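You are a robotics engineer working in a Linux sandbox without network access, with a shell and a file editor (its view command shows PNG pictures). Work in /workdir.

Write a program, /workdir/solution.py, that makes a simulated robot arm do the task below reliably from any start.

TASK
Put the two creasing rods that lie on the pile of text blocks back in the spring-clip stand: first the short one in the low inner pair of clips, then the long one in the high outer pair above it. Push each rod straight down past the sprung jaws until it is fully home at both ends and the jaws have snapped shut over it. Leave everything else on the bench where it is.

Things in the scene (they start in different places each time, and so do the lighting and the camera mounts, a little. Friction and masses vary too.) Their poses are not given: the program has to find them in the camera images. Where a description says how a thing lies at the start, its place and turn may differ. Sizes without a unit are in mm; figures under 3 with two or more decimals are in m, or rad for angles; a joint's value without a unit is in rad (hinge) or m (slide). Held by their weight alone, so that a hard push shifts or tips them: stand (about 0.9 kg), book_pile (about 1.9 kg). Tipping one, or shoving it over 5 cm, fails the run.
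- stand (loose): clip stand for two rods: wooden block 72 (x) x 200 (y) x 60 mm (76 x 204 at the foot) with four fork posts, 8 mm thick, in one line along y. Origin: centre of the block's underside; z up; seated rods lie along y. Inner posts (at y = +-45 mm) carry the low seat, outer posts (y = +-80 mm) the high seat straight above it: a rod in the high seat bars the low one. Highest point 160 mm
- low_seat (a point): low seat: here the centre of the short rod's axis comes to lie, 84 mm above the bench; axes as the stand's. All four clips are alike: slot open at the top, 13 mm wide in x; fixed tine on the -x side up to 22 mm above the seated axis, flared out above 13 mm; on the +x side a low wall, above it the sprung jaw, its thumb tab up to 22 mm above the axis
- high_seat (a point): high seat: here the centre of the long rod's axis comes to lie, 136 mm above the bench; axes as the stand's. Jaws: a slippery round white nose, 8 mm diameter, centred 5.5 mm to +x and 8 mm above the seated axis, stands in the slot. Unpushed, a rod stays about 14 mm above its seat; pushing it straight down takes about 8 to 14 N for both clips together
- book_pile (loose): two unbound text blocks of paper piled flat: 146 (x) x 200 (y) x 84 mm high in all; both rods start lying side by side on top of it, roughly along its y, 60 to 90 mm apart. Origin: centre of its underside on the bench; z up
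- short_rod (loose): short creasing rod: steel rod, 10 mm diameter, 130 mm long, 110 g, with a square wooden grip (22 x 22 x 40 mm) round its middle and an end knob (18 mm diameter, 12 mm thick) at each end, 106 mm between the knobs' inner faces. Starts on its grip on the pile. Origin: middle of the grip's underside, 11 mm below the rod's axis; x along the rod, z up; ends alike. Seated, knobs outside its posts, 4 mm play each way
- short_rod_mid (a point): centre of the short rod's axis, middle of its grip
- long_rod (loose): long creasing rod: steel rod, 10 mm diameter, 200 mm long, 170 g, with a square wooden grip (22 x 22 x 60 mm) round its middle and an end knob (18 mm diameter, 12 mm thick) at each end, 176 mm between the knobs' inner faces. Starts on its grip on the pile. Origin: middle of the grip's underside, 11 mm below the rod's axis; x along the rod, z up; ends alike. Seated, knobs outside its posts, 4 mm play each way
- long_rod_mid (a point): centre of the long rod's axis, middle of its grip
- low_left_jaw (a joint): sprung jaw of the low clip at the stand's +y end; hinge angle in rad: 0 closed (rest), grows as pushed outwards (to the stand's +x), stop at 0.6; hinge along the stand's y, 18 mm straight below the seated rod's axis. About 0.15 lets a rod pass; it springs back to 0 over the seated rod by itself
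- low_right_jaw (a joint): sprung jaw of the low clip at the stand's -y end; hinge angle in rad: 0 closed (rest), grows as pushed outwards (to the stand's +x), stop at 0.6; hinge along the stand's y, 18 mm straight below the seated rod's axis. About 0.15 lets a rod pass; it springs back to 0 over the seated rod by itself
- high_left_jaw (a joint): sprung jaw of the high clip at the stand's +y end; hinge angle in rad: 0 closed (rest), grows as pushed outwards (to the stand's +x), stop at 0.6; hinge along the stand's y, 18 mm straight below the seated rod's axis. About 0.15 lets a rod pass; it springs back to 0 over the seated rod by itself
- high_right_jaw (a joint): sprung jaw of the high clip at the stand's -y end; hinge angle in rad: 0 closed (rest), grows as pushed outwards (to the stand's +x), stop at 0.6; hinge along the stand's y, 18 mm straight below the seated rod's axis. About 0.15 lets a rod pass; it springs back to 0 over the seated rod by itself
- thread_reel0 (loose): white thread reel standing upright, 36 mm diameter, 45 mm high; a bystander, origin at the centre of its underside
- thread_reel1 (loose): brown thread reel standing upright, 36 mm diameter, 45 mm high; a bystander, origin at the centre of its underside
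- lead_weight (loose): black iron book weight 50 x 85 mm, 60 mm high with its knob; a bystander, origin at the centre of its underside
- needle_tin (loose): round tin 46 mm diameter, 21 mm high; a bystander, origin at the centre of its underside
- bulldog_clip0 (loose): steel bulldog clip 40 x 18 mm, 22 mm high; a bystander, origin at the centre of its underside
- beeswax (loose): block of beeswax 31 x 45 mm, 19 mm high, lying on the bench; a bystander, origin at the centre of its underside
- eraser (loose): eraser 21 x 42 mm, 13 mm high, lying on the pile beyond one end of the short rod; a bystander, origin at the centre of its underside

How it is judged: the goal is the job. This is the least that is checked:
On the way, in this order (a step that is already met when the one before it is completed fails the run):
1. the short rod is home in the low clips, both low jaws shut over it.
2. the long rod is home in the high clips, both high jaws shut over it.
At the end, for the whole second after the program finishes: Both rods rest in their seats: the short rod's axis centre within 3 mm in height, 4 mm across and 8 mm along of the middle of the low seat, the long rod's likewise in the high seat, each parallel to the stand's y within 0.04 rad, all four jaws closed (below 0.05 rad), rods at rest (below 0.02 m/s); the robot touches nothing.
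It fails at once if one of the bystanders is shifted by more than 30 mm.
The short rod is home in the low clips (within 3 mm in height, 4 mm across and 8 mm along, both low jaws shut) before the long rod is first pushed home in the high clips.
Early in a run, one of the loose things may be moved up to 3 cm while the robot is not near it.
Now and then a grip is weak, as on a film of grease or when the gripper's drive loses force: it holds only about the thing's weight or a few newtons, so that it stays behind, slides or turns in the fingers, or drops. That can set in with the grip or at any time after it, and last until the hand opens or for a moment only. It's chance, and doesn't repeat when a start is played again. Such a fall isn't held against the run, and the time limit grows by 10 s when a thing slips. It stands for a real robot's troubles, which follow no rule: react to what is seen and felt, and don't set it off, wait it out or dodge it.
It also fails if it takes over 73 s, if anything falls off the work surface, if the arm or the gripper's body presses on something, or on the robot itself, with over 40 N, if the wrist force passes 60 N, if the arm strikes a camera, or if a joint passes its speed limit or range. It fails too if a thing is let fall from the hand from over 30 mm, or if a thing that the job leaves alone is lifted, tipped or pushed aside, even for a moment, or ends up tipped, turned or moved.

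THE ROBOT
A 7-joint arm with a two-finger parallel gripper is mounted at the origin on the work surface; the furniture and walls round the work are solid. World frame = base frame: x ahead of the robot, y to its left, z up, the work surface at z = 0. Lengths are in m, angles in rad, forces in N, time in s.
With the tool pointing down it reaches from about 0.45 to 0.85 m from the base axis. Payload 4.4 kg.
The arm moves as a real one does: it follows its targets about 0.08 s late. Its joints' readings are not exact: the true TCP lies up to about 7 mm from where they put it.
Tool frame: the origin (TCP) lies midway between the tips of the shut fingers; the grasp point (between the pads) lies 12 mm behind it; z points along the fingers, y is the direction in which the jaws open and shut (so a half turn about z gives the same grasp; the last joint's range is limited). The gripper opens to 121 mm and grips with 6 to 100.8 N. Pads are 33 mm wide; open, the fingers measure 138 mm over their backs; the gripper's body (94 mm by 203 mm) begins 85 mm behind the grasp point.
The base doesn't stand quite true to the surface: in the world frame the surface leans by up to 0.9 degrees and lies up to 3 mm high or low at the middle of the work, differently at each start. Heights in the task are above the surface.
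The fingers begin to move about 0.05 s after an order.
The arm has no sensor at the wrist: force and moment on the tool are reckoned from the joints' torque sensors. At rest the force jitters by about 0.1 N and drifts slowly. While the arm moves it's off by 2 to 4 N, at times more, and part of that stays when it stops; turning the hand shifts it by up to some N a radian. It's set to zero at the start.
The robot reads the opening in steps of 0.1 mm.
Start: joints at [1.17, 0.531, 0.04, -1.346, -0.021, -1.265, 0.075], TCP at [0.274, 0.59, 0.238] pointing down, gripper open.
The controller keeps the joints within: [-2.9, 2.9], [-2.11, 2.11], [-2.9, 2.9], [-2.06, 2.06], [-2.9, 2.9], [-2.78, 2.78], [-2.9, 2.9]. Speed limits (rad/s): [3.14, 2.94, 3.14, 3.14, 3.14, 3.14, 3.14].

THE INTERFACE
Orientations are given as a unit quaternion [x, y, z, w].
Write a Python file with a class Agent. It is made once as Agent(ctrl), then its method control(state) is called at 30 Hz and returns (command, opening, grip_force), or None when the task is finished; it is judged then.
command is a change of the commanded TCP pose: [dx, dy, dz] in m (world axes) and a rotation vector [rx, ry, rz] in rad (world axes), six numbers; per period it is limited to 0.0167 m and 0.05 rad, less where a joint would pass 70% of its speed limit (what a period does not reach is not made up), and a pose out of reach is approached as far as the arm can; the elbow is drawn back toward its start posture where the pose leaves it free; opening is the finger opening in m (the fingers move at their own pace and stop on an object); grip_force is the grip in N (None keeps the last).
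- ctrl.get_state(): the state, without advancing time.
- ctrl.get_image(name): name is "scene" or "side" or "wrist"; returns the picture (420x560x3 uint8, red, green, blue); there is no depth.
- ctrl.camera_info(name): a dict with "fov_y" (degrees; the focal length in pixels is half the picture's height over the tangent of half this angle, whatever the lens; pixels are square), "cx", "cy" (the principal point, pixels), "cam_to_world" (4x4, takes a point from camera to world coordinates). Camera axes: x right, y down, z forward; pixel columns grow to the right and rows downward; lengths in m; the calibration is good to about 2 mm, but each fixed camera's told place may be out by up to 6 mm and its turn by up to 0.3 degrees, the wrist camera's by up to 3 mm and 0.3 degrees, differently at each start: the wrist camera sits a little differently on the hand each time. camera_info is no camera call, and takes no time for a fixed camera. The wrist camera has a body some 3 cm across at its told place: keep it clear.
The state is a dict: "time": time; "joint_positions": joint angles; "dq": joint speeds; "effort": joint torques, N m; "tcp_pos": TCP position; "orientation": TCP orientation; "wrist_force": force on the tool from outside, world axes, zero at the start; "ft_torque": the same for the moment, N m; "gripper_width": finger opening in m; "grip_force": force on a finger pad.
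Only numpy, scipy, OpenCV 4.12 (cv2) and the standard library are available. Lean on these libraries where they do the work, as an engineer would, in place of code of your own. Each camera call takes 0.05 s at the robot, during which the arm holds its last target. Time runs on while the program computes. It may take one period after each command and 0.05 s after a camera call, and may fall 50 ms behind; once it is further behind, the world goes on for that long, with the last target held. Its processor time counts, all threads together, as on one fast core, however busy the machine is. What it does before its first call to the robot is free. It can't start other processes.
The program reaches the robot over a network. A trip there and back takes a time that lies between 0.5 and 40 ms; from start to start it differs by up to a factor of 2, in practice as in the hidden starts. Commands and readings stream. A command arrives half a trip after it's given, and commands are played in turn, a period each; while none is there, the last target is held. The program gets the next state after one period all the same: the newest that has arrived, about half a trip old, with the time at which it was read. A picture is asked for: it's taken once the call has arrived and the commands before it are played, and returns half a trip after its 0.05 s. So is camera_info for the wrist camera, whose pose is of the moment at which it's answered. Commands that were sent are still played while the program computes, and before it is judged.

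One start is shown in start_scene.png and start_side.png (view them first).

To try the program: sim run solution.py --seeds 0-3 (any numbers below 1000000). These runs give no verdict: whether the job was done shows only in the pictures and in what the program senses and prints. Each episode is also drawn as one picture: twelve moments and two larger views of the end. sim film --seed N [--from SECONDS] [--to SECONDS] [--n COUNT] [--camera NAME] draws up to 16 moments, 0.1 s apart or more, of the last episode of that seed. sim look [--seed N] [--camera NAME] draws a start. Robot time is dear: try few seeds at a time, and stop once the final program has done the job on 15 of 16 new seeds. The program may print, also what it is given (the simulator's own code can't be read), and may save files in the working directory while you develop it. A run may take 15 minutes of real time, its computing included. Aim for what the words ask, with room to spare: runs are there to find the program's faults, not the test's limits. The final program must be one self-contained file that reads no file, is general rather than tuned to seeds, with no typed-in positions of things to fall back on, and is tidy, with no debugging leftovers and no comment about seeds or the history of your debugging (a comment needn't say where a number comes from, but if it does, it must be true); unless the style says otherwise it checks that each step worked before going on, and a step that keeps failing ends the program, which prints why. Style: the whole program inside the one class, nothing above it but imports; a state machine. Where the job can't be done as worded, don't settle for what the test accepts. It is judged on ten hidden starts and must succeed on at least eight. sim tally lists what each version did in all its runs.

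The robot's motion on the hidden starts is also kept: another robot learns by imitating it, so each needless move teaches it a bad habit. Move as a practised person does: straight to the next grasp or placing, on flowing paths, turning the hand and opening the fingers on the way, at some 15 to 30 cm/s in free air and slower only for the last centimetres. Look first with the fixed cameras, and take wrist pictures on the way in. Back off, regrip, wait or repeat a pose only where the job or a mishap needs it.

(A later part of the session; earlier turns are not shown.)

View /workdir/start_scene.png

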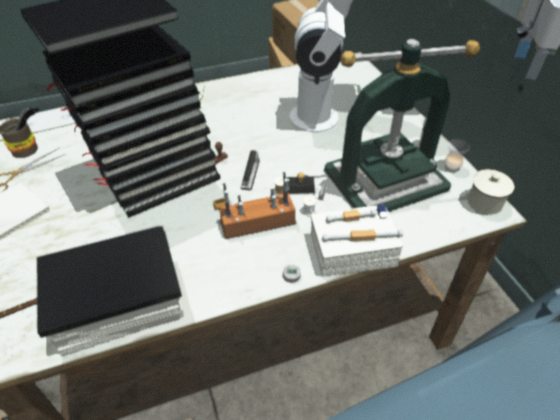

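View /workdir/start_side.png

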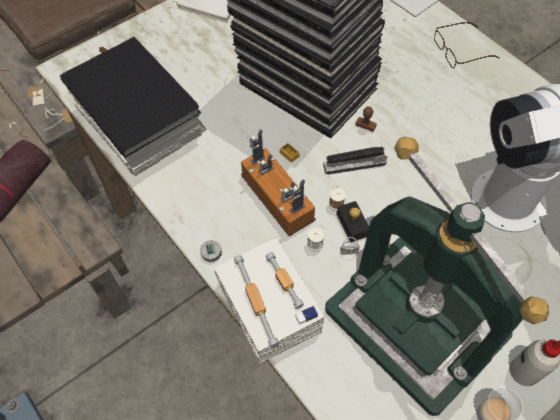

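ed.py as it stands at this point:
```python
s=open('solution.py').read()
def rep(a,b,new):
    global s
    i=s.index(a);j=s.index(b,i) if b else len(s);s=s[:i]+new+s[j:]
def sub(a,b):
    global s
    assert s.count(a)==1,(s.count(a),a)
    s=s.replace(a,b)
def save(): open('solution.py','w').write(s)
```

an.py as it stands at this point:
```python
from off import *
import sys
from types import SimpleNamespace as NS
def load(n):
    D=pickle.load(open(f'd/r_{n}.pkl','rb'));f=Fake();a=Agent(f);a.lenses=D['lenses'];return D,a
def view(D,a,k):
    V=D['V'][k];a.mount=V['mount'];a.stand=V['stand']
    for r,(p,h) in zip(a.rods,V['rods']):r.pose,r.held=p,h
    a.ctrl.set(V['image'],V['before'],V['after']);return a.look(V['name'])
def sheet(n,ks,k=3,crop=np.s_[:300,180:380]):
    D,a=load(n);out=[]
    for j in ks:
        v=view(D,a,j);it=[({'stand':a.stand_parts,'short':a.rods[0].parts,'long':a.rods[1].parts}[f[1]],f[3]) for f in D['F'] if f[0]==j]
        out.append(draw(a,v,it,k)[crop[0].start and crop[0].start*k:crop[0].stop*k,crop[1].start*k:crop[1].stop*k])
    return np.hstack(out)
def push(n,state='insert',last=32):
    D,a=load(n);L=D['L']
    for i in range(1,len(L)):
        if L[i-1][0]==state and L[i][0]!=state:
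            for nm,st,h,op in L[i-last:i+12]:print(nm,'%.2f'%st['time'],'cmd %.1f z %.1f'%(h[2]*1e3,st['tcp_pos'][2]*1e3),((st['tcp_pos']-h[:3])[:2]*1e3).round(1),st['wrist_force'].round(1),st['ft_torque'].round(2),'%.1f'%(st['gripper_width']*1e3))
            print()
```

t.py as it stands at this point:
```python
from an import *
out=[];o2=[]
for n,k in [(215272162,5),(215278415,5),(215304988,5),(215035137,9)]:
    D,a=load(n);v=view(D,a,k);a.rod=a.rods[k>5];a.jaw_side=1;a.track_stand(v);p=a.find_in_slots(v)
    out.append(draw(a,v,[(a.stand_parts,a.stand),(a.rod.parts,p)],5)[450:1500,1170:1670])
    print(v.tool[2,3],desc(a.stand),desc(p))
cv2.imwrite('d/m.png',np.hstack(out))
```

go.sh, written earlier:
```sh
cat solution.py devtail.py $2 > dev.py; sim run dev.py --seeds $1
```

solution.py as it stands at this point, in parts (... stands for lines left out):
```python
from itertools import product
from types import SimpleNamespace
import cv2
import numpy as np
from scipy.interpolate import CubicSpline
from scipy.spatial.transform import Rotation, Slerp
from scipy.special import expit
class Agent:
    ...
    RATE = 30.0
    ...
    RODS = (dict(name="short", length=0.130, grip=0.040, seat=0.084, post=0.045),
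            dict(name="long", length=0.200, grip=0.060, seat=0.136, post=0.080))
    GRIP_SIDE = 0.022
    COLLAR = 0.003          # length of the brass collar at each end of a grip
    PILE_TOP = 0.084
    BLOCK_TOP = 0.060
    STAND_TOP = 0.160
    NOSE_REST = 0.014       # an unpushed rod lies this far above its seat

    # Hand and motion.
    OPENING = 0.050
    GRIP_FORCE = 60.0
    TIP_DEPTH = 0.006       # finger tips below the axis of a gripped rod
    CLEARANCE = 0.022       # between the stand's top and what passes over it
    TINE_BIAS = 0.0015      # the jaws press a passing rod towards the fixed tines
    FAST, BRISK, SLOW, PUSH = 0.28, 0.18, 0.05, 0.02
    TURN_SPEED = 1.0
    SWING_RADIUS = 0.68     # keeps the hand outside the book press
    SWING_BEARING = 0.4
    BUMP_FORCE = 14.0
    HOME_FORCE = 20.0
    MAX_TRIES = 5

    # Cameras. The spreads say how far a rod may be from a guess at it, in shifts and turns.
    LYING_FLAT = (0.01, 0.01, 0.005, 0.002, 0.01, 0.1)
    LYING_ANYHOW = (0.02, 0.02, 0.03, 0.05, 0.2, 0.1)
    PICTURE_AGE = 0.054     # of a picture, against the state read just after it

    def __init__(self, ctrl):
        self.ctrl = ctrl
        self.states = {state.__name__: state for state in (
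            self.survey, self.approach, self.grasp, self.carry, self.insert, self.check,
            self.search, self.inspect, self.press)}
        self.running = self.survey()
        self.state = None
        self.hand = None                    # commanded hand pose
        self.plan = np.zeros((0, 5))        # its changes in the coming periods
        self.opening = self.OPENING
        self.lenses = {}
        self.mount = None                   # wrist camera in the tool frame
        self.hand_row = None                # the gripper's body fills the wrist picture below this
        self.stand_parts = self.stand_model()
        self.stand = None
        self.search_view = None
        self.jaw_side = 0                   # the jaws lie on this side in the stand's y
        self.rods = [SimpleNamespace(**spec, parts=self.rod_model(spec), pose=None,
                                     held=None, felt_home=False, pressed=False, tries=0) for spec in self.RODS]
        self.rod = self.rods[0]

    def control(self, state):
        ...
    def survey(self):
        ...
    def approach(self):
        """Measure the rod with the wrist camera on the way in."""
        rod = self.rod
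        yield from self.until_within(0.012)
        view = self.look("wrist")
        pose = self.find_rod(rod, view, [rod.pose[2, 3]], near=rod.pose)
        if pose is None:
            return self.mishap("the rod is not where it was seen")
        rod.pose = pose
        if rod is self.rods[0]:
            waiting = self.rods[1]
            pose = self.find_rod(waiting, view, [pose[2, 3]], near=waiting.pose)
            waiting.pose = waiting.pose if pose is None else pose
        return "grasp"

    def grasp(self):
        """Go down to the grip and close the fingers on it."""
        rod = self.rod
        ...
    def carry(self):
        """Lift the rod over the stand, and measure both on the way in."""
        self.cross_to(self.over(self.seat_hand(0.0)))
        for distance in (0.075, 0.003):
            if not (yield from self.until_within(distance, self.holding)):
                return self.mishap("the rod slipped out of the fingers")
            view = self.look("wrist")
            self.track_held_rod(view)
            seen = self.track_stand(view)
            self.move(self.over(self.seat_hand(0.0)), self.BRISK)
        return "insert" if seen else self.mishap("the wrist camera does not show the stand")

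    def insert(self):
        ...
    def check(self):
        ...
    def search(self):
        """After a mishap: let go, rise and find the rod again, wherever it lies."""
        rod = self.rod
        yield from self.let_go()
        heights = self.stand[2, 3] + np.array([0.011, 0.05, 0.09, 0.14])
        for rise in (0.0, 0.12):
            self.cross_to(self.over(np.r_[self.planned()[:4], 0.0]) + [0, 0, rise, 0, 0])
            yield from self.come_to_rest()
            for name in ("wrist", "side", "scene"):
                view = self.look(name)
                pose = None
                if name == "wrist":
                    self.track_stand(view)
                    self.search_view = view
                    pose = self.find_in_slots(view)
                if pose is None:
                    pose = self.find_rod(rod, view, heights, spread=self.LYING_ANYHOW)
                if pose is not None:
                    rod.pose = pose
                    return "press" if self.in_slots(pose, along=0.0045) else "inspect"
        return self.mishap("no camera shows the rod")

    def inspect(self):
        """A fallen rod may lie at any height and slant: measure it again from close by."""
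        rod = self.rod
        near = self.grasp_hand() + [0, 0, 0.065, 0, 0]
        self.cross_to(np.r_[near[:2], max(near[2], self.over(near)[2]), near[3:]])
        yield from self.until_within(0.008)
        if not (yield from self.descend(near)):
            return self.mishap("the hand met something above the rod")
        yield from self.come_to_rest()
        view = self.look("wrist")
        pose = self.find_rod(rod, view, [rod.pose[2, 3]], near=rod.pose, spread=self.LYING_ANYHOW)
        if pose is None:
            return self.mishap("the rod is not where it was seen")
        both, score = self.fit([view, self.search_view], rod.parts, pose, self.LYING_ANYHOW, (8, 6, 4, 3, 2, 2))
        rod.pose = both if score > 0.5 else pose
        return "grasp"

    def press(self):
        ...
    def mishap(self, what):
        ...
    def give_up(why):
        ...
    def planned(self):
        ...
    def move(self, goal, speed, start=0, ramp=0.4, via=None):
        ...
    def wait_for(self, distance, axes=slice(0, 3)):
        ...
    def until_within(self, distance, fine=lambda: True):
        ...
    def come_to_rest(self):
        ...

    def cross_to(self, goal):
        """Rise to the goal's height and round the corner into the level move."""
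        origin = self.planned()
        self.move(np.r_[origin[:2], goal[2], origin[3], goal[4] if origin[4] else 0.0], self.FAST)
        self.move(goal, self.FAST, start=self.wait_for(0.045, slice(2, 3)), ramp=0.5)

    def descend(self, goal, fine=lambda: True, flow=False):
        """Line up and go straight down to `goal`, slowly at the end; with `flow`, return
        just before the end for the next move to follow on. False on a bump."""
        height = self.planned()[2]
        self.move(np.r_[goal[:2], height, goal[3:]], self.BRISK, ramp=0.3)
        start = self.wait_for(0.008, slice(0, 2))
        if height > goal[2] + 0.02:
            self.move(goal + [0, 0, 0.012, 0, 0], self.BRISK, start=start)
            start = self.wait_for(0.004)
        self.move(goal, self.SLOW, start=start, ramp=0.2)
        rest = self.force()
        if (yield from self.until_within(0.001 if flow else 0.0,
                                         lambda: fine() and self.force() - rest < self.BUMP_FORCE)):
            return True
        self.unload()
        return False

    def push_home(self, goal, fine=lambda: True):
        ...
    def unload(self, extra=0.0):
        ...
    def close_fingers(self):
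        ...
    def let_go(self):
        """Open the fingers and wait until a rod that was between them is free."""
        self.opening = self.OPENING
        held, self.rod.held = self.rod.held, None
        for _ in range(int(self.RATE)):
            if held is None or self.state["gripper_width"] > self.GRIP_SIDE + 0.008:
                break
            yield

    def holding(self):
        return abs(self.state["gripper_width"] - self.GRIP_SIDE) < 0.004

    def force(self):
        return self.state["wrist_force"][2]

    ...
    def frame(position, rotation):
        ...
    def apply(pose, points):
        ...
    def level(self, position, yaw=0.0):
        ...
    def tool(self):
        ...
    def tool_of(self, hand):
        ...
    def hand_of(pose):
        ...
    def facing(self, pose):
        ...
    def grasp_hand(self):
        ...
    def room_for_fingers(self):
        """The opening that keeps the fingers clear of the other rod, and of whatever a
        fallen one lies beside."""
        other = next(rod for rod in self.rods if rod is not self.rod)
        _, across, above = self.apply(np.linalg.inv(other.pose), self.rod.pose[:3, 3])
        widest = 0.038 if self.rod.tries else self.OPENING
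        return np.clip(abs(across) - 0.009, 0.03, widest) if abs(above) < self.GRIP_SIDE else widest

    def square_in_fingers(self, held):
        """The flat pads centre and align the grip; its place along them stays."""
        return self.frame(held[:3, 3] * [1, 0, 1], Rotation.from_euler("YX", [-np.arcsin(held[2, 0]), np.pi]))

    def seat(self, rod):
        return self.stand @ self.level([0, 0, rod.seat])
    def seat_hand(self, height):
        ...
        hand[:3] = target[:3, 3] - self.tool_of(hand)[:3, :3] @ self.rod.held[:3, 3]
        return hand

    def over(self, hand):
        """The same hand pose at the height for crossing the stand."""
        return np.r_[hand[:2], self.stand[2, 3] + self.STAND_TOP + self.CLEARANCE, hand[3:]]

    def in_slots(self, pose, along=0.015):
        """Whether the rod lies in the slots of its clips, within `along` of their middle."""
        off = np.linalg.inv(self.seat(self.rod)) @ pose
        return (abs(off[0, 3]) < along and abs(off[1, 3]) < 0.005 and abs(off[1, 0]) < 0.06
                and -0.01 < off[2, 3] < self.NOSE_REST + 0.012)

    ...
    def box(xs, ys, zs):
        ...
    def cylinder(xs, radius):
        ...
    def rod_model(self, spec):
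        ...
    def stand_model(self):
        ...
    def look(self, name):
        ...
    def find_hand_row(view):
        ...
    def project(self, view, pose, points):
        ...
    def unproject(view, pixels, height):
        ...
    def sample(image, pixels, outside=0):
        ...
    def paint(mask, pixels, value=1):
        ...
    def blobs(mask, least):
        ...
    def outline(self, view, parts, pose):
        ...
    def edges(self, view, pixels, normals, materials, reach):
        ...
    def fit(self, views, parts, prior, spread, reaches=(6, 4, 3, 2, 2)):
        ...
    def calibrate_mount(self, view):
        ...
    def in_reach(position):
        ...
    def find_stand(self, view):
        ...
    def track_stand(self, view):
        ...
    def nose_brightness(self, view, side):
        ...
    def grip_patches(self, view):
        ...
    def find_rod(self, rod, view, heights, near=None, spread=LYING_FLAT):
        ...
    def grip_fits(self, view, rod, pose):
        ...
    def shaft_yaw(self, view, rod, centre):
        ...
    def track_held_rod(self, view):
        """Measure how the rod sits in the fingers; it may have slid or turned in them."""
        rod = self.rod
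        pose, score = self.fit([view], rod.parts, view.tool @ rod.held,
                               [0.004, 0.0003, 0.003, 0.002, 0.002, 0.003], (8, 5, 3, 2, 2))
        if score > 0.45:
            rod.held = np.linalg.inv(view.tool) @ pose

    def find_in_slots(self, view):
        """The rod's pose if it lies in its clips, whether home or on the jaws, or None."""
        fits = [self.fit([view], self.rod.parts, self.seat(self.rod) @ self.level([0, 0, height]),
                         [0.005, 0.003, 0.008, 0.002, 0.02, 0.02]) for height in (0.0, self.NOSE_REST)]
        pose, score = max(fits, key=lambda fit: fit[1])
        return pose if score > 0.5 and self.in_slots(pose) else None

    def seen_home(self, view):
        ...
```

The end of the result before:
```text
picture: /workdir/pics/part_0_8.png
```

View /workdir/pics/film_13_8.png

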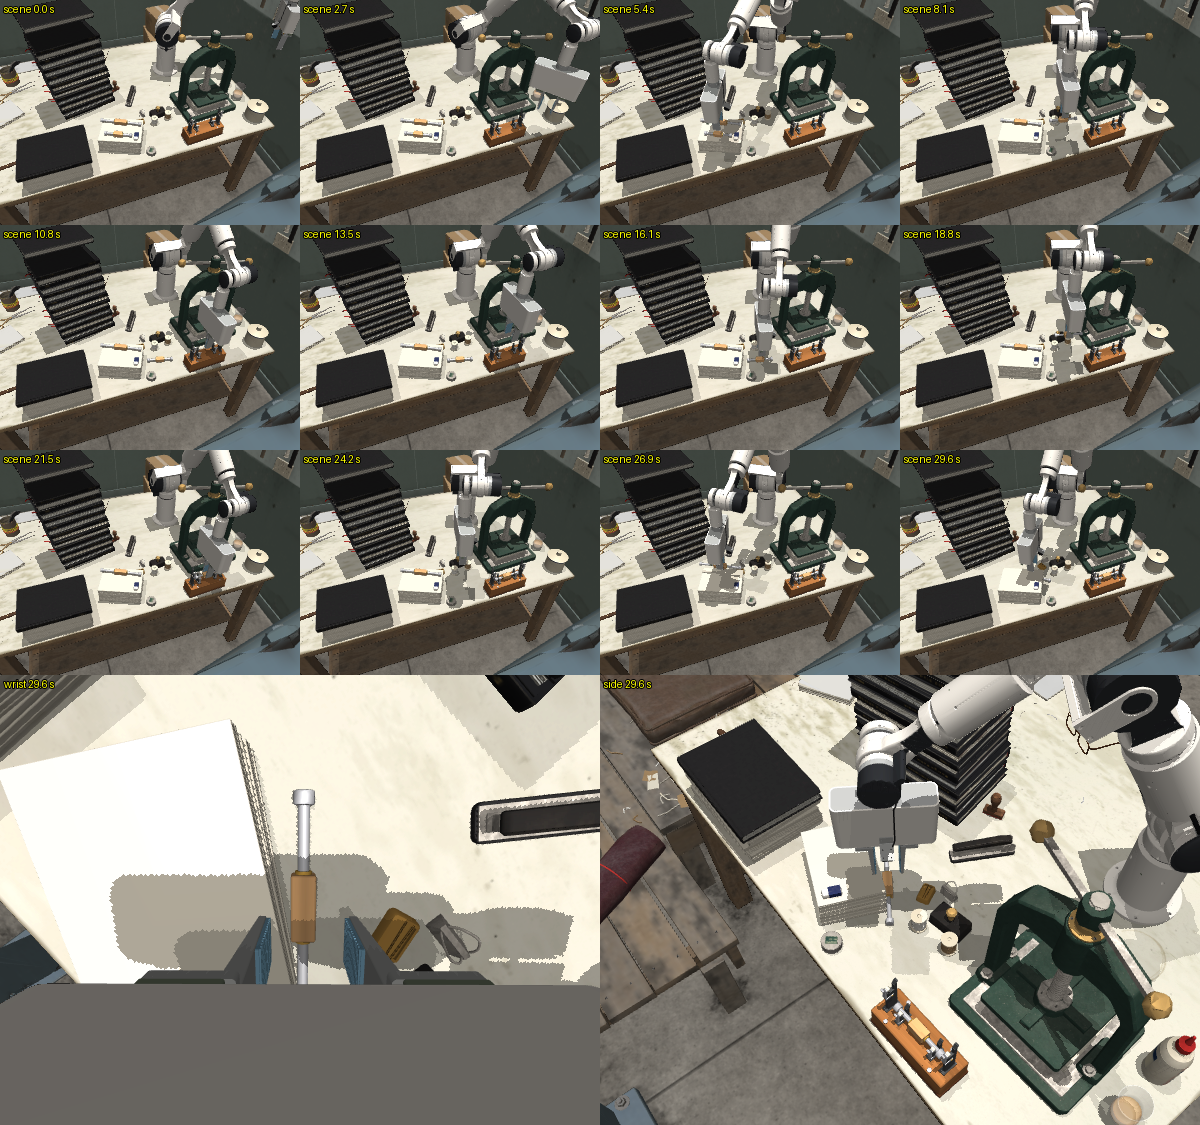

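```bash
cd /workdir; python3 - <<'E'
from ed import *
sub('''    OPENING = 0.050
''','''    OPENING, NARROW, NARROWEST = 0.048, 0.034, 0.029
''')
sub('FAST, BRISK, SLOW, PUSH = 0.28, 0.18, 0.05, 0.02','FAST, BRISK, SLOW, FEELING, PUSH = 0.28, 0.18, 0.05, 0.028, 0.02')
sub('BUMP_FORCE = 14.0','BUMP_FORCE = 12.0')
sub('self.opening = self.OPENING\n        self.lenses','self.opening = self.gap = self.OPENING      # as ordered; for passing a grip\n        self.lenses')
sub('''        self.search_view = None
''','''        self.lying_height = None            # of a rod's axis on the pile, seen from the wrist
        self.search_view = None
''')
sub('''    LYING_ANYHOW''' + ''' = ''','''    LYING_AS_KNOWN = (0.01, 0.01, 0.0007, 0.002, 0.005, 0.1)
    LYING_ANYHOW = ''')
rep('        pose = self.find_rod(rod, view, [rod.pose[2, 3]], near=rod.pose)\n','    def carry','''        if self.lying_height is None:
            pose = self.find_rod(rod, view, [rod.pose[2, 3]], near=rod.pose)
        else:
            pose = self.find_rod(rod, view, [self.lying_height], near=rod.pose, spread=self.LYING_AS_KNOWN)
        if pose is None:
            return self.mishap("the rod is not where it was seen")
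        rod.pose = pose
        self.lying_height = pose[2, 3]
        if rod is self.rods[0]:
            waiting = self.rods[1]
            pose = self.find_rod(waiting, view, [self.lying_height], near=waiting.pose, spread=self.LYING_AS_KNOWN)
            waiting.pose = waiting.pose if pose is None else pose
        return "grasp"

    def grasp(self):
        """Go down to the grip and close the fingers on it."""
        rod = self.rod
        goal = self.grasp_hand()
        self.opening = self.gap = self.room_for_fingers()
        if not (yield from self.descend(goal, feeling=not self.on_pile(rod.pose))):
            if self.state["tcp_pos"][2] > goal[2] + self.TIP_DEPTH + 0.003:
                return self.mishap("the hand met something on its way down to the rod")
            self.unload(0.002)
        yield from self.close_fingers()
        if self.holding() and self.state["grip_force"] < self.GRIP_FORCE / 2:
            print(f"{rod.name} rod: the grip feels weak; gripping again")
            yield from self.let_go()
            yield from self.close_fingers()
        if not self.holding():
            return self.mishap("the fingers did not close on the grip")
        rod.held = self.square_in_fingers(np.linalg.inv(self.tool()) @ rod.pose)
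        return "insert" if self.in_slots(rod.pose) else "carry"

''')
sub('''        self.cross_to(self.over(self.seat_hand(0.0)))
''','''        self.cross_to(self.seat_hand(self.crossing_height()))
''')
sub('''self.move(self.over(self.seat_hand(0.0)), self.BRISK)''','''self.move(self.seat_hand(self.crossing_height()), self.BRISK)''')
sub('''    def in_slots(self''','''    def crossing_height(self):
        """How far above its seat a held rod crosses the stand."""
        return self.STAND_TOP + self.CLEARANCE + self.TIP_DEPTH - self.rod.seat

    def on_pile(self, pose):
        height = self.lying_height or self.PILE_TOP + self.GRIP_SIDE / 2
        return abs(pose[2, 3] - height) < 0.008 and abs(pose[2, 0]) < 0.1 and \\
            np.linalg.norm(pose[:2, 3] - self.stand[:2, 3]) > 0.1

    def in_slots(self''')
rep('                if pose is not None:\n                    rod.pose = pose','    def inspect','''                if pose is None:
                    continue
                rod.pose = pose
                if self.in_slots(pose, along=0.0045):
                    return "press"
                if not self.on_pile(pose):
                    return "inspect"
                self.cross_to(self.over(self.grasp_hand()))
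                return "approach"
        return self.mishap("no camera shows the rod")

''')
sub('''        near = self.grasp_hand() + [0, 0, 0.065, 0, 0]
''','''        near = self.grasp_hand()
        off_stand = np.abs(self.apply(np.linalg.inv(self.stand), near[:3]))
        beside_stand = off_stand[0] < 0.13 and off_stand[1] < 0.07
        tallest = self.STAND_TOP if beside_stand else self.PILE_TOP + self.GRIP_SIDE
        near[2] = max(near[2] + 0.04, self.stand[2, 3] + tallest + 0.012)
''')
sub('''    def descend(self, goal, fine=lambda: True, flow=False):
        """Line up and go straight down to `goal`, slowly at the end; with `flow`, return
        just before the end for the next move to follow on. False on a bump."""''','''    def descend(self, goal, fine=lambda: True, flow=False, feeling=False):
        """Line up and go straight down to `goal`, slowly at the end, or all the way if
        `feeling`. With `flow`, return just before the end for the next move to follow on.
        False on a bump."""''')
sub('if height > goal[2] + 0.02:','if height > goal[2] + 0.02 and not feeling:')
sub('self.move(goal, self.SLOW, start','self.move(goal, self.FEELING if feeling else self.SLOW, start')
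rep('        self.opening = self.OPENING\n        held,','    def holding','''        self.opening = self.gap
        self.rod.held = None
        for _ in range(int(self.RATE)):
            if self.state["gripper_width"] > self.NARROWEST - 0.001:
                break
            yield

''')
rep('        widest = 0.038','    def square_in','''        widest = self.OPENING if self.on_pile(self.rod.pose) else self.NARROW if self.rod.tries < 2 else self.NARROWEST
        return np.clip(abs(across) - 0.009, self.NARROWEST, widest) if abs(above) < self.GRIP_SIDE else widest

''')
sub('return pose if score > 0.5 and self.in_slots(pose) else None','return pose if score > 0.6 and self.in_slots(pose) and self.grip_fits(view, self.rod, pose) else None')
rep('''        pose, score = self.fit([view], rod.parts, view.tool @ rod.held,''','    def find_in_slots','''        spread = [0.004, 0.0003, 0.004, 0.002, 0.002, 0.003]
        pose, score = self.fit([view], rod.parts, view.tool @ rod.held, spread, (8, 5, 3, 2, 2))
        if score > 0.45:
            rod.held = np.linalg.inv(view.tool) @ pose

''')
save()
E
sh go.sh 16-21 | grep -v '   v0'
```

```text
seed 16: ran (24.85 s, 0.25 s of it while the program computed)
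  peaks (forces smoothed over 0.04 s; joint_speed as a share of its limit): {'wrist_N': 30.59, 'joint_speed': 0.17}
  printed:
    log 237_15844
       mount [0.  0.1 3.2]
    0.00 survey w 121.2 gf 0.0
    0.25 approach w 121.2 gf 0.0
       v2 short [421.9, -425.2, 99.0, 85.5, -0.0, 0.0] 0.93
       v2 long [505.3, -429.8, 99.2, 78.2, 0.0, -0.0] 0.88
    4.88 grasp w 48.0 gf 0.0
    6.45 carry w 21.8 gf 60.0
       v3 short held [0.3, 0.0, -6.0, 0.0, -0.1] -> [1.8, 0.2, -7.4, 0.0, -0.0] 0.96
       v3 stand [599.5, -157.0, 0.5, -86.8, -0.1, 0.0] 0.97
       v4 short held [1.8, 0.2, -7.4, 0.0, -0.0] -> [0.6, 0.2, -3.9, 0.0, -0.1] 0.89
       v4 stand [599.8, -156.7, 1.9, -86.8, -0.1, 0.0] 0.97
    8.42 insert w 21.8 gf 60.0
       pushed to -2.5 True lateral N,mm [2.6 0.8]
    10.82 check w 21.8 gf 60.0
       v5 stand [599.9, -156.1, 3.2, -86.9, -0.2, 0.0] 0.98
       v5 short off [0.6, -0.5, -1.8, 0.1, 0.8, -0.0] 0.91
       v5 short off [1.5, -0.4, 21.6, 0.5, 0.0, 0.0] 0.67
    the short rod is home
    11.68 approach w 48.0 gf 0.0
       v6 long [505.3, -430.1, 99.5, 78.5, -0.1, 0.0] 0.99
    13.07 grasp w 48.0 gf 0.0
    14.67 carry w 21.8 gf 59.9
       v7 long held [0.4, 0.0, -6.2, 0.0, -0.1] -> [1.7, -0.0, -6.8, 0.1, -0.1] 0.96
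       v7 stand [599.1, -157.4, 3.2, -86.9, -0.1, 0.0] 0.93
       v8 long held [1.7, -0.0, -6.8, 0.1, -0.1] -> [1.8, -0.1, -7.4, 0.1, -0.1] 0.88
       v8 stand [599.8, -157.3, 3.0, -86.9, -0.2, 0.0] 0.98
    16.50 insert w 21.8 gf 35.9
       pushed to -3.9 True lateral N,mm [3.  0.9]
    18.67 check w 21.8 gf 60.0
       v9 stand [599.9, -156.2, 3.3, -87.0, -0.2, 0.0] 0.99
       v9 long off [0.0, -0.8, 0.7, 0.2, 0.5, 0.0] 0.90
       v9 long off [-0.4, -0.7, 7.1, 0.2, 0.7, 0.0] 0.92
    long rod: the rod is not seen to lie in its seat; trying again
    19.37 search w 48.0 gf 0.0
       v10 stand [600.0, -156.2, 3.9, -86.9, -0.2, 0.0] 0.99
       v10 long [599.0, -155.9, 140.0, -86.7, 0.5, 0.0] 0.91
       v10 long [599.2, -155.3, 148.2, -86.6, 0.3, 0.0] 0.93
    20.10 press w 48.0 gf 0.0
       pushed to 0.4 True lateral N,mm [6.1 0.5]
    22.70 check w 0.5 gf 0.0
       v11 stand [599.9, -156.3, 3.7, -87.0, -0.3, 0.0] 0.98
    the long rod is home
seed 17: ran (20.46 s, 0.16 s of it while the program computed)
  peaks (forces smoothed over 0.04 s; joint_speed as a share of its limit): {'wrist_N': 26.91, 'joint_speed': 0.26}
  printed:
    log 61788_15844
       mount [ 0.  -0.1  4. ]
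    0.00 survey w 121.2 gf 0.0
    0.30 approach w 121.2 gf 0.0
       v2 short [417.4, -442.8, 95.1, 104.1, -0.1, -0.0] 0.99
       v2 long [499.2, -443.5, 95.2, 98.9, -0.1, -0.0] 0.95
    5.00 grasp w 48.0 gf 0.0
    6.62 carry w 21.7 gf 59.9
       v3 short held [0.3, 0.0, -5.6, 0.0, -0.2] -> [0.5, 0.2, -6.9, 0.0, -0.2] 0.99
       v3 stand [596.2, -228.4, -0.3, -96.3, 0.0, 0.0] 0.97
       v4 short held [0.5, 0.2, -6.9, 0.0, -0.2] -> [-1.0, -0.1, -2.1, -0.1, -0.2] 0.93
       v4 stand [594.8, -229.9, 0.9, -96.2, 0.0, 0.0] 1.00
    8.46 insert w 21.7 gf 59.9
       pushed to -1.6 True lateral N,mm [3.6 0.8]
    10.94 check w 21.8 gf 60.0
       v5 stand [595.1, -229.7, 3.7, -96.3, 0.1, 0.1] 0.99
       v5 short off [0.6, -0.6, -1.5, -0.0, 0.3, -0.0] 0.94
       v5 short off [1.2, -0.3, 13.7, -0.1, 0.2, 0.0] 0.83
    the short rod is home
    11.78 approach w 48.0 gf 0.0
       v6 long [499.5, -441.9, 95.4, 98.7, -0.1, -0.0] 0.99
    12.92 grasp w 48.0 gf 0.0
    14.59 carry w 21.7 gf 59.9
       v7 long held [0.3, 0.0, -5.6, 0.0, -0.2] -> [1.8, -0.2, -6.2, 0.1, -0.2] 0.95
       v7 stand [594.4, -230.4, 3.2, -96.4, 0.1, 0.0] 0.91
       v8 long held [1.8, -0.2, -6.2, 0.1, -0.2] -> [1.9, -0.1, -5.6, 0.1, -0.2] 0.92
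       v8 stand [595.0, -229.9, 2.7, -96.2, 0.1, 0.0] 0.96
    16.23 insert w 21.7 gf 59.9
       pushed to 0.0 True lateral N,mm [5.7 1. ]
    18.32 check w 21.8 gf 60.0
       v9 stand [595.7, -229.6, 4.2, -96.3, 0.1, 0.0] 0.99
       v9 long off [0.0, -0.2, -2.0, -0.1, 0.5, -0.0] 0.98
       v9 long off [-0.8, -0.0, 8.5, -0.1, 0.9, -0.0] 0.95
    the long rod is home
seed 18: ran (19.7 s, 0.24 s of it while the program computed)
  peaks (forces smoothed over 0.04 s; joint_speed as a share of its limit): {'wrist_N': 26.5, 'joint_speed': 0.19}
  printed:
    log 80910_15844
       mount [ 0.  -0.8  3.9]
    0.00 survey w 121.2 gf 0.0
    0.25 approach w 121.2 gf 0.0
       v2 short [565.6, -146.3, 98.2, 95.0, -0.0, -0.0] 0.87
       v2 long [647.7, -160.1, 98.4, 92.1, -0.1, -0.0] 0.94
    3.72 grasp w 48.0 gf 0.0
    5.28 carry w 21.8 gf 59.8
       v3 short held [0.3, 0.0, -5.5, 0.0, -0.1] -> [-0.6, 0.1, -3.2, 0.1, -0.1] 0.89
       v3 stand [477.4, -404.1, 1.2, -79.0, 0.0, 0.2] 0.89
       v4 short held [-0.6, 0.1, -3.2, 0.1, -0.1] -> [-0.7, 0.1, -2.9, 0.2, -0.1] 0.95
       v4 stand [477.2, -405.1, 1.7, -79.0, -0.0, 0.2] 0.97
    7.15 insert w 21.8 gf 59.8
       pushed to -3.1 True lateral N,mm [2.5 1. ]
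    9.65 check w 21.8 gf 59.9
       v5 stand [478.7, -404.9, 3.4, -79.0, -0.0, 0.2] 0.97
       v5 short off [1.7, -1.0, -3.4, -0.1, 1.1, -0.0] 0.92
       v5 short off [2.5, -0.5, 21.1, -0.1, 0.2, -0.0] 0.67
    the short rod is home
    10.52 approach w 48.0 gf 0.0
       v6 long [647.1, -161.1, 98.4, 92.2, -0.1, -0.0] 0.91
    11.97 grasp w 48.0 gf 0.0
    13.57 carry w 21.8 gf 59.9
       v7 long held [0.4, 0.0, -5.5, 0.0, -0.2] -> [1.0, 0.1, -8.9, -0.0, -0.2] 0.99
       v7 stand [479.3, -403.5, 2.2, -79.1, -0.0, 0.3] 0.92
       v8 long held [1.0, 0.1, -8.9, -0.0, -0.2] -> [1.0, 0.1, -7.9, 0.1, -0.2] 0.95
       v8 stand [479.0, -404.3, 2.4, -79.1, -0.0, 0.3] 0.93
    15.48 insert w 21.8 gf 59.8
       pushed to 0.2 True lateral N,mm [4.7 0.7]
    17.52 check w 21.8 gf 59.9
       v9 stand [480.3, -404.4, 3.7, -79.3, 0.0, 0.3] 0.99
       v9 long off [0.7, -0.5, -2.2, -0.4, 0.2, -0.0] 0.85
       v9 long off [-0.4, -0.1, 10.3, -0.5, 0.6, -0.0] 0.74
    the long rod is home
seed 19: ran (30.92 s, 0.29 s of it while the program computed)
  peaks (forces smoothed over 0.04 s; joint_speed as a share of its limit): {'wrist_N': 29.47, 'joint_speed': 0.28}
  printed:
    log 21247_15845
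       mount [0.  1.2 1.6]
    0.00 survey w 121.2 gf 0.0
    0.23 approach w 121.2 gf 0.0
       v2 short [585.3, -175.7, 91.8, 109.8, -0.0, 0.0] 0.84
    3.77 grasp w 48.0 gf 0.0
    5.33 carry w 21.8 gf 60.0
       v3 short held [0.0, 0.0, -1.1, 0.0, -0.1] -> [-0.1, 0.1, -6.9, 0.1, -0.1] 1.00
       v3 stand [480.1, -435.8, 0.5, -99.2, 0.1, 0.3] 0.91
       v4 short held [-0.1, 0.1, -6.9, 0.1, -0.1] -> [-0.1, 0.0, -7.3, 0.2, -0.1] 0.95
       v4 stand [480.0, -435.9, 0.4, -99.2, 0.1, 0.3] 0.99
    7.17 insert w 21.8 gf 60.0
       pushed to -0.4 True lateral N,mm [4.7 1.1]
    9.47 check w 21.8 gf 60.0
       v5 stand [481.0, -436.2, 1.4, -99.3, 0.1, 0.3] 1.00
       v5 short off [-0.7, -0.6, -2.7, -0.0, 0.7, -0.0] 0.92
       v5 short off [-0.2, -0.3, 14.5, 0.2, -0.3, 0.0] 0.69
    the short rod is home
    10.33 approach w 48.0 gf 0.0
       v6 long [521.1, -191.6, 91.9, 101.6, 0.0, -0.0] 0.89
    11.53 grasp w 48.0 gf 0.0
    13.13 carry w 21.8 gf 63.5
    long rod: the rod slipped out of the fingers; trying again
    13.53 search w 9.2 gf 0.0
       v7 stand [481.8, -434.9, 0.6, -99.3, 0.2, 0.4] 0.96
       v7 long [479.7, -434.9, 139.5, -99.9, 0.0, 0.4] 0.53
       v7 long [480.1, -435.3, 150.6, -100.3, 0.1, 0.4] 0.60
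    14.50 press w 29.0 gf 0.0
       pushed to -7.0 False lateral N,mm [2.1 0.9]
    18.27 check w 0.5 gf 0.0
       v8 stand [481.2, -436.2, 0.6, -99.3, 0.1, 0.4] 0.99
    long rod: the rod was not felt to reach its seat; trying again
    19.03 search w 29.0 gf 0.0
       v9 stand [481.1, -436.2, 0.4, -99.2, 0.1, 0.4] 0.99
       v9 long [483.4, -418.5, 22.1, 79.1, 7.4, -4.8] 0.51
       v10 long [503.0, -223.7, 34.7, 104.5, 6.9, -0.2] 0.93
       v10 long [508.4, -215.1, 53.7, 103.2, 3.4, -0.1] 0.88
       v10 long [521.9, -196.4, 97.1, 101.1, -1.5, -0.4] 0.89
       v10 long [532.6, -181.3, 133.1, 99.6, -5.8, -0.0] 0.92
       v10 long [458.5, -489.7, 12.6, 92.1, -6.6, 1.0] 0.51
    19.70 inspect w 29.0 gf 0.0
    long rod: the rod is not where it was seen; trying again
    22.18 search w 29.0 gf 0.0
       v12 stand [482.1, -435.5, -0.5, -99.2, 0.1, 0.6] 0.95
       v12 long [516.3, -168.8, 7.0, 103.6, 14.4, 1.6] 0.65
       v12 long [517.4, -180.1, 67.3, 101.7, 2.1, 2.3] 0.70
       v12 long [519.9, -194.8, 97.8, 101.5, 1.1, -1.8] 0.97
       v12 long [521.1, -205.5, 136.7, 101.3, -8.6, -1.6] 0.54
    23.04 approach w 29.0 gf 0.0
       v13 long [520.2, -192.6, 92.1, 101.6, 0.0, -0.0] 0.90
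    23.57 grasp w 29.0 gf 0.0
    25.10 carry w 21.8 gf 62.8
       v14 long held [-0.1, 0.0, -4.2, 0.0, -0.2] -> [1.8, 0.2, -5.7, 0.1, -0.2] 0.95
       v14 stand [481.5, -436.0, -0.7, -99.4, 0.2, 0.5] 0.89
       v15 long held [1.8, 0.2, -5.7, 0.1, -0.2] -> [2.1, 0.2, -7.0, 0.1, -0.2] 0.95
       v15 stand [481.2, -435.6, -0.2, -99.2, 0.2, 0.5] 0.92
    26.80 insert w 21.8 gf 60.0
       pushed to 1.1 True lateral N,mm [6.8 1.4]
    28.77 check w 21.8 gf 60.0
       v16 stand [482.2, -436.0, 0.3, -99.4, 0.2, 0.6] 1.00
       v16 long off [0.6, -0.3, 0.2, 0.0, 0.1, -0.0] 0.90
       v16 long off [-0.4, -0.2, 11.7, 0.1, 0.4, 0.0] 0.89
    the long rod is home
seed 20: ran (19.07 s, 0.24 s of it while the program computed)
  peaks (forces smoothed over 0.04 s; joint_speed as a share of its limit): {'wrist_N': 22.55, 'joint_speed': 0.17}
  printed:
    log 49864_15876
       mount [ 0.  -0.2  3. ]
    0.00 survey w 121.2 gf 0.0
    0.31 approach w 121.2 gf 0.0
       v2 short [628.3, -146.6, 97.3, 89.4, -0.1, 0.0] 0.95
       v2 long [563.6, -163.3, 96.8, 88.4, -0.0, 0.0] 0.98
    3.74 grasp w 48.0 gf 0.0
    5.31 carry w 21.8 gf 59.9
       v3 short held [0.3, 0.0, -5.5, 0.0, -0.2] -> [2.3, 0.5, -6.7, 0.1, -0.2] 0.93
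       v3 stand [502.8, -418.0, 2.7, -91.7, 0.1, 0.3] 0.99
       v4 short held [2.3, 0.5, -6.7, 0.1, -0.2] -> [2.2, 0.1, -7.5, -0.0, -0.2] 0.94
       v4 stand [501.8, -418.5, 3.2, -91.6, 0.1, 0.3] 0.99
    7.11 insert w 22.0 gf 22.0
       pushed to -1.9 True lateral N,mm [5.4 1. ]
    9.47 check w 21.8 gf 60.0
       v5 stand [503.0, -419.6, 3.3, -91.5, 0.0, 0.3] 0.99
       v5 short off [-1.8, -1.3, -0.4, 0.2, 0.3, 0.0] 0.87
       v5 short off [-1.2, -1.1, 10.0, 0.2, 0.2, 0.0] 0.83
    the short rod is home
    10.34 approach w 48.0 gf 0.0
       v6 long [562.0, -166.2, 97.4, 87.9, -0.0, -0.0] 0.92
    11.62 grasp w 48.0 gf 0.0
    13.19 carry w 21.7 gf 59.9
       v7 long held [0.4, 0.0, -5.5, 0.0, -0.1] -> [-0.9, 0.3, -1.1, -0.1, -0.1] 0.97
       v7 stand [504.7, -417.8, 2.7, -91.5, 0.1, 0.6] 0.96
       v8 long held [-0.9, 0.3, -1.1, -0.1, -0.1] -> [-1.0, 0.2, -1.3, -0.0, -0.1] 0.94
       v8 stand [503.7, -418.6, 3.2, -91.4, 0.1, 0.6] 0.99
    14.93 insert w 21.7 gf 60.0
       pushed to 0.8 True lateral N,mm [4.4 1.4]
    16.93 check w 21.7 gf 60.0
       v9 stand [504.8, -419.5, 3.1, -91.4, 0.1, 0.6] 1.00
       v9 long off [-0.9, -0.8, 0.4, 0.1, -0.3, -0.0] 0.90
       v9 long off [-1.0, -0.8, 4.1, 0.1, -0.2, -0.0] 0.88
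    the long rod is home
seed 21: ran (19.51 s)
  peaks (forces smoothed over 0.04 s; joint_speed as a share of its limit): {'wrist_N': 21.25, 'joint_speed': 0.18}
  printed:
    log 96711_15884
       mount [ 0.  -0.7  2.8]
    0.00 survey w 121.2 gf 0.0
    0.17 approach w 121.2 gf 0.0
       v2 short [489.2, -357.4, 97.1, 93.4, 0.1, -0.0] 0.99
       v2 long [565.8, -355.9, 96.8, 92.6, 0.0, -0.0] 0.96
    4.47 grasp w 48.0 gf 0.0
    6.23 carry w 21.8 gf 60.0
       v3 short held [0.1, 0.0, -6.3, 0.0, 0.1] -> [1.8, -0.1, -10.0, -0.0, 0.1] 0.98
       v3 stand [618.2, -123.3, -5.4, -78.4, -0.1, -0.0] 0.98
       v4 short held [1.8, -0.1, -10.0, -0.0, 0.1] -> [0.8, -0.0, -6.5, -0.0, 0.1] 1.00
       v4 stand [617.6, -122.7, -3.3, -78.3, -0.1, -0.0] 1.00
    8.07 insert w 21.8 gf 60.0
       pushed to 2.0 True lateral N,mm [2.4 0.9]
    10.23 check w 21.8 gf 60.0
       v5 stand [617.4, -122.8, -0.0, -78.2, -0.1, -0.0] 0.99
       v5 short off [0.2, -0.5, -2.3, -0.2, 0.9, -0.0] 0.96
       v5 short off [0.5, -0.2, 13.7, -0.4, -0.1, -0.0] 0.81
    the short rod is home
    11.07 approach w 48.0 gf 0.0
       v6 long [564.9, -356.1, 97.3, 92.5, -0.0, 0.0] 0.98
    12.23 grasp w 48.0 gf 0.0
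    13.83 carry w 21.8 gf 60.0
       v7 long held [-0.1, 0.0, -6.4, 0.0, -0.0] -> [1.4, -0.0, -6.9, -0.0, -0.0] 0.98
       v7 stand [615.7, -126.4, -0.2, -78.5, -0.0, -0.1] 0.91
       v8 long held [1.4, -0.0, -6.9, -0.0, -0.0] -> [1.3, -0.2, -7.6, 0.0, -0.0] 0.83
       v8 stand [617.2, -123.7, -0.2, -78.3, -0.0, -0.1] 0.99
    15.46 insert w 21.8 gf 60.0
       pushed to 1.0 True lateral N,mm [4.3 1. ]
    17.39 check w 21.8 gf 60.0
       v9 stand [615.9, -122.8, -0.5, -78.3, -0.1, -0.1] 0.99
       v9 long off [1.6, -0.1, -0.6, -0.1, 0.4, -0.0] 0.93
       v9 long off [0.8, 0.4, 10.7, -0.3, 0.7, -0.0] 0.87
    the long rod is home
seed 16 drawn, picture: /workdir/pics/film_19_16.png
seed 17 drawn, picture: /workdir/pics/film_19_17.png
seed 18 drawn, picture: /workdir/pics/film_19_18.png
seed 19 drawn, picture: /workdir/pics/film_19_19.png
seed 20 drawn, picture: /workdir/pics/film_19_20.png
seed 21 drawn, picture: /workdir/pics/film_19_21.png
6 run
```

```bash
cd /workdir; cat > t.py <<'E'
from an import *
def show(n,t0,t1):
    D,a=load(n)
    for nm,st,h,op in D['L']:
        if t0<st['time']<t1:print(nm,'%.2f'%st['time'],'cmd %.1f z %.1f'%(h[2]*1e3,st['tcp_pos'][2]*1e3),st['wrist_force'].round(1),'%.1f gf %.1f'%(st['gripper_width']*1e3,st['grip_force']))
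    print()
show('21247_15845',12.5,13.6);show('49864_15876',6.7,7.4)
import glob
for f in glob.glob('d/r_*'):
    D,a=load(f[4:-4]);print(f,[('%.2f'%st['time'],round(st['grip_force'])) for nm,st,h,op in D['L'] if nm in('carry','insert') and st['grip_force']<50][:20])
cv2.imwrite('d/m.png',np.hstack([sheet('21247_15845',[2],5,np.s_[80:290,170:340]),sheet('61788_15844',[3,4],5,np.s_[90:300,235:335])]))
E
python3 t.py
```

View /workdir/d/m.png

```text
grasp 12.53 cmd 95.6 z 98.6 [ 0.  -1.8 -2.4] 29.0 gf 0.0
grasp 12.57 cmd 94.2 z 97.5 [ 0.1 -1.5 -2.2] 29.0 gf 0.0
grasp 12.60 cmd 92.7 z 96.8 [-0.2 -1.6 -2.2] 29.0 gf 0.0
grasp 12.63 cmd 91.2 z 96.2 [ 0.3 -0.7 -1.4] 29.0 gf 0.0
grasp 12.67 cmd 89.7 z 95.4 [ 0.8 -0.3 -1.6] 29.0 gf 0.0
grasp 12.70 cmd 88.3 z 94.4 [ 0.3 -0.5 -0.7] 29.0 gf 0.0
grasp 12.73 cmd 87.1 z 93.1 [0.7 0.6 0.1] 29.0 gf 0.0
grasp 12.77 cmd 86.4 z 91.7 [-0.9 -0.2  0. ] 29.0 gf 0.0
grasp 12.80 cmd 86.0 z 90.1 [-0.5 -0.3 -0.2] 29.0 gf 0.0
grasp 12.83 cmd 85.9 z 88.6 [ 0.   0.2 -0.5] 29.0 gf 0.0
grasp 12.87 cmd 85.9 z 87.8 [-4.1  5.1 32.1] 29.0 gf 16.4
grasp 12.90 cmd 85.9 z 87.7 [-6.9  6.4 32. ] 29.0 gf 16.2
grasp 12.93 cmd 85.9 z 87.8 [-5.   5.7 28.9] 29.0 gf 14.5
grasp 12.97 cmd 85.9 z 87.8 [ 2.9  7.  18.4] 27.2 gf 9.7
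grasp 13.00 cmd 85.9 z 87.9 [7.1 4.7 8.9] 23.5 gf 4.9
grasp 13.03 cmd 85.9 z 87.9 [-0.9  1.4 11.2] 21.8 gf 64.8
grasp 13.07 cmd 85.9 z 87.9 [ 1.8  4.  13. ] 21.8 gf 63.8
grasp 13.10 cmd 85.9 z 87.9 [ 2.4  2.9 11.9] 21.8 gf 63.7
carry 13.13 cmd 86.0 z 87.9 [ 2.6  2.6 11.4] 21.8 gf 63.5
carry 13.17 cmd 86.4 z 87.9 [ 2.6  2.6 11.6] 21.8 gf 63.5
carry 13.20 cmd 87.4 z 87.9 [ 2.6  2.8 11.5] 21.8 gf 63.5
carry 13.23 cmd 89.3 z 87.9 [ 0.6  1.5 10. ] 22.0 gf 30.2
carry 13.27 cmd 92.5 z 87.9 [1.1 1.3 7.8] 22.0 gf 12.2
carry 13.30 cmd 97.0 z 88.0 [1.2 0.3 0.2] 22.0 gf 5.7
carry 13.33 cmd 102.9 z 88.5 [ 0.5 -0.4 -5. ] 22.0 gf 5.5
carry 13.37 cmd 110.0 z 90.1 [ 0.8 -0.1 -4.6] 22.0 gf 5.9
carry 13.40 cmd 118.0 z 93.1 [-0.4 -0.6 -5.4] 22.0 gf 5.9
carry 13.43 cmd 126.7 z 97.7 [ 1.3  1.  -4.8] 22.0 gf 6.0
carry 13.47 cmd 135.6 z 103.9 [ 1.   1.  -5.9] 22.0 gf 6.0
carry 13.50 cmd 144.6 z 111.3 [ 0.1  0.2 -4.9] 18.5 gf 0.0
search 13.53 cmd 152.4 z 119.8 [-0.4  0.2 -4.5] 9.2 gf 0.0
search 13.57 cmd 158.3 z 128.8 [-0.5 -1.5 -3.4] 4.5 gf 0.0

carry 6.78 cmd 182.5 z 183.1 [  0.9 -10.3   1.6] 22.0 gf 22.0
carry 6.81 cmd 182.6 z 183.1 [ 3.6 -4.1  0.4] 22.0 gf 22.0
carry 6.84 cmd 182.7 z 183.1 [ 4.3 -3.2 -0.9] 22.0 gf 22.0
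carry 6.88 cmd 182.9 z 183.1 [ 3.7 -3.3 -1.5] 22.0 gf 22.0
carry 6.91 cmd 183.1 z 183.3 [ 4.8 -4.5 -0.9] 22.0 gf 22.0
carry 6.94 cmd 183.3 z 183.4 [ 3.8 -5.   1. ] 22.0 gf 22.0
carry 6.97 cmd 183.6 z 183.7 [ 2.9 -4.8 -0.6] 22.0 gf 22.0
carry 7.01 cmd 183.7 z 183.9 [ 3.4 -6.9  0.5] 22.0 gf 22.0
carry 7.04 cmd 183.9 z 184.0 [ 2.3 -7.7 -0.3] 22.0 gf 22.0
carry 7.08 cmd 183.9 z 184.2 [ 2.2 -8.5 -0.9] 22.0 gf 22.0
insert 7.11 cmd 183.9 z 184.2 [ 2.1 -8.1  0.5] 22.0 gf 22.0
insert 7.21 cmd 183.7 z 184.0 [ 2.  -8.2  0.8] 22.0 gf 22.0
insert 7.24 cmd 183.0 z 184.0 [ 2.7 -7.   0.4] 22.0 gf 22.0
insert 7.28 cmd 181.7 z 184.0 [ 2.4 -7.   0.7] 22.0 gf 22.0
insert 7.31 cmd 179.6 z 183.9 [ 2.3 -6.4 -0.4] 22.0 gf 22.0
insert 7.34 cmd 176.5 z 183.7 [ 2.5 -6.9 -0.4] 22.0 gf 22.0
insert 7.38 cmd 172.6 z 183.2 [ 2.8 -7.   0.8] 22.0 gf 22.0

d/r_215272098.pkl []
d/r_21247_15845.pkl [('13.23', 30), ('13.27', 12), ('13.30', 6), ('13.33', 5), ('13.37', 6), ('13.40', 6), ('13.43', 6), ('13.47', 6), ('13.50', 0), ('25.37', 45), ('25.40', 19), ('25.43', 15)]
d/r_61788_15844.pkl []
d/r_80910_15844.pkl []
d/r_215035137.pkl []
d/r_215272213.pkl [('14.14', 25), ('14.18', 20), ('14.21', 19)]
d/r_237_15844.pkl [('14.80', 39), ('14.83', 37), ('14.87', 36), ('14.90', 36), ('14.93', 36), ('14.97', 36), ('15.00', 36), ('15.03', 36), ('15.07', 36), ('15.10', 36), ('15.13', 36), ('15.17', 36), ('15.20', 36), ('15.23', 36), ('15.27', 36), ('15.30', 36), ('15.33', 36), ('15.37', 36), ('15.40', 36), ('15.43', 36)]
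d/r_215304988.pkl []
d/r_215272162.pkl []
d/r_215278415.pkl []
d/r_215035285.pkl []
d/r_96711_15884.pkl []
d/r_49864_15876.pkl [('5.44', 28), ('5.47', 23), ('5.51', 22), ('5.54', 22), ('5.58', 22), ('5.61', 22), ('5.64', 22), ('5.67', 22), ('5.71', 22), ('5.74', 22), ('5.78', 22), ('5.81', 22), ('5.84', 22), ('5.88', 22), ('5.91', 22), ('5.94', 22), ('5.97', 22), ('6.01', 22), ('6.04', 22), ('6.08', 22)]
d/r_72135_15667.pkl [('5.42', 0), ('5.46', 0), ('5.49', 0), ('5.53', 0), ('5.56', 0), ('5.59', 0), ('8.59', 5), ('8.62', 0), ('8.66', 1), ('8.69', 0), ('8.72', 0), ('8.76', 0), ('8.79', 0), ('8.82', 1), ('8.86', 1), ('8.89', 1), ('8.93', 0), ('8.96', 0), ('8.99', 0), ('9.03', 0)]
```

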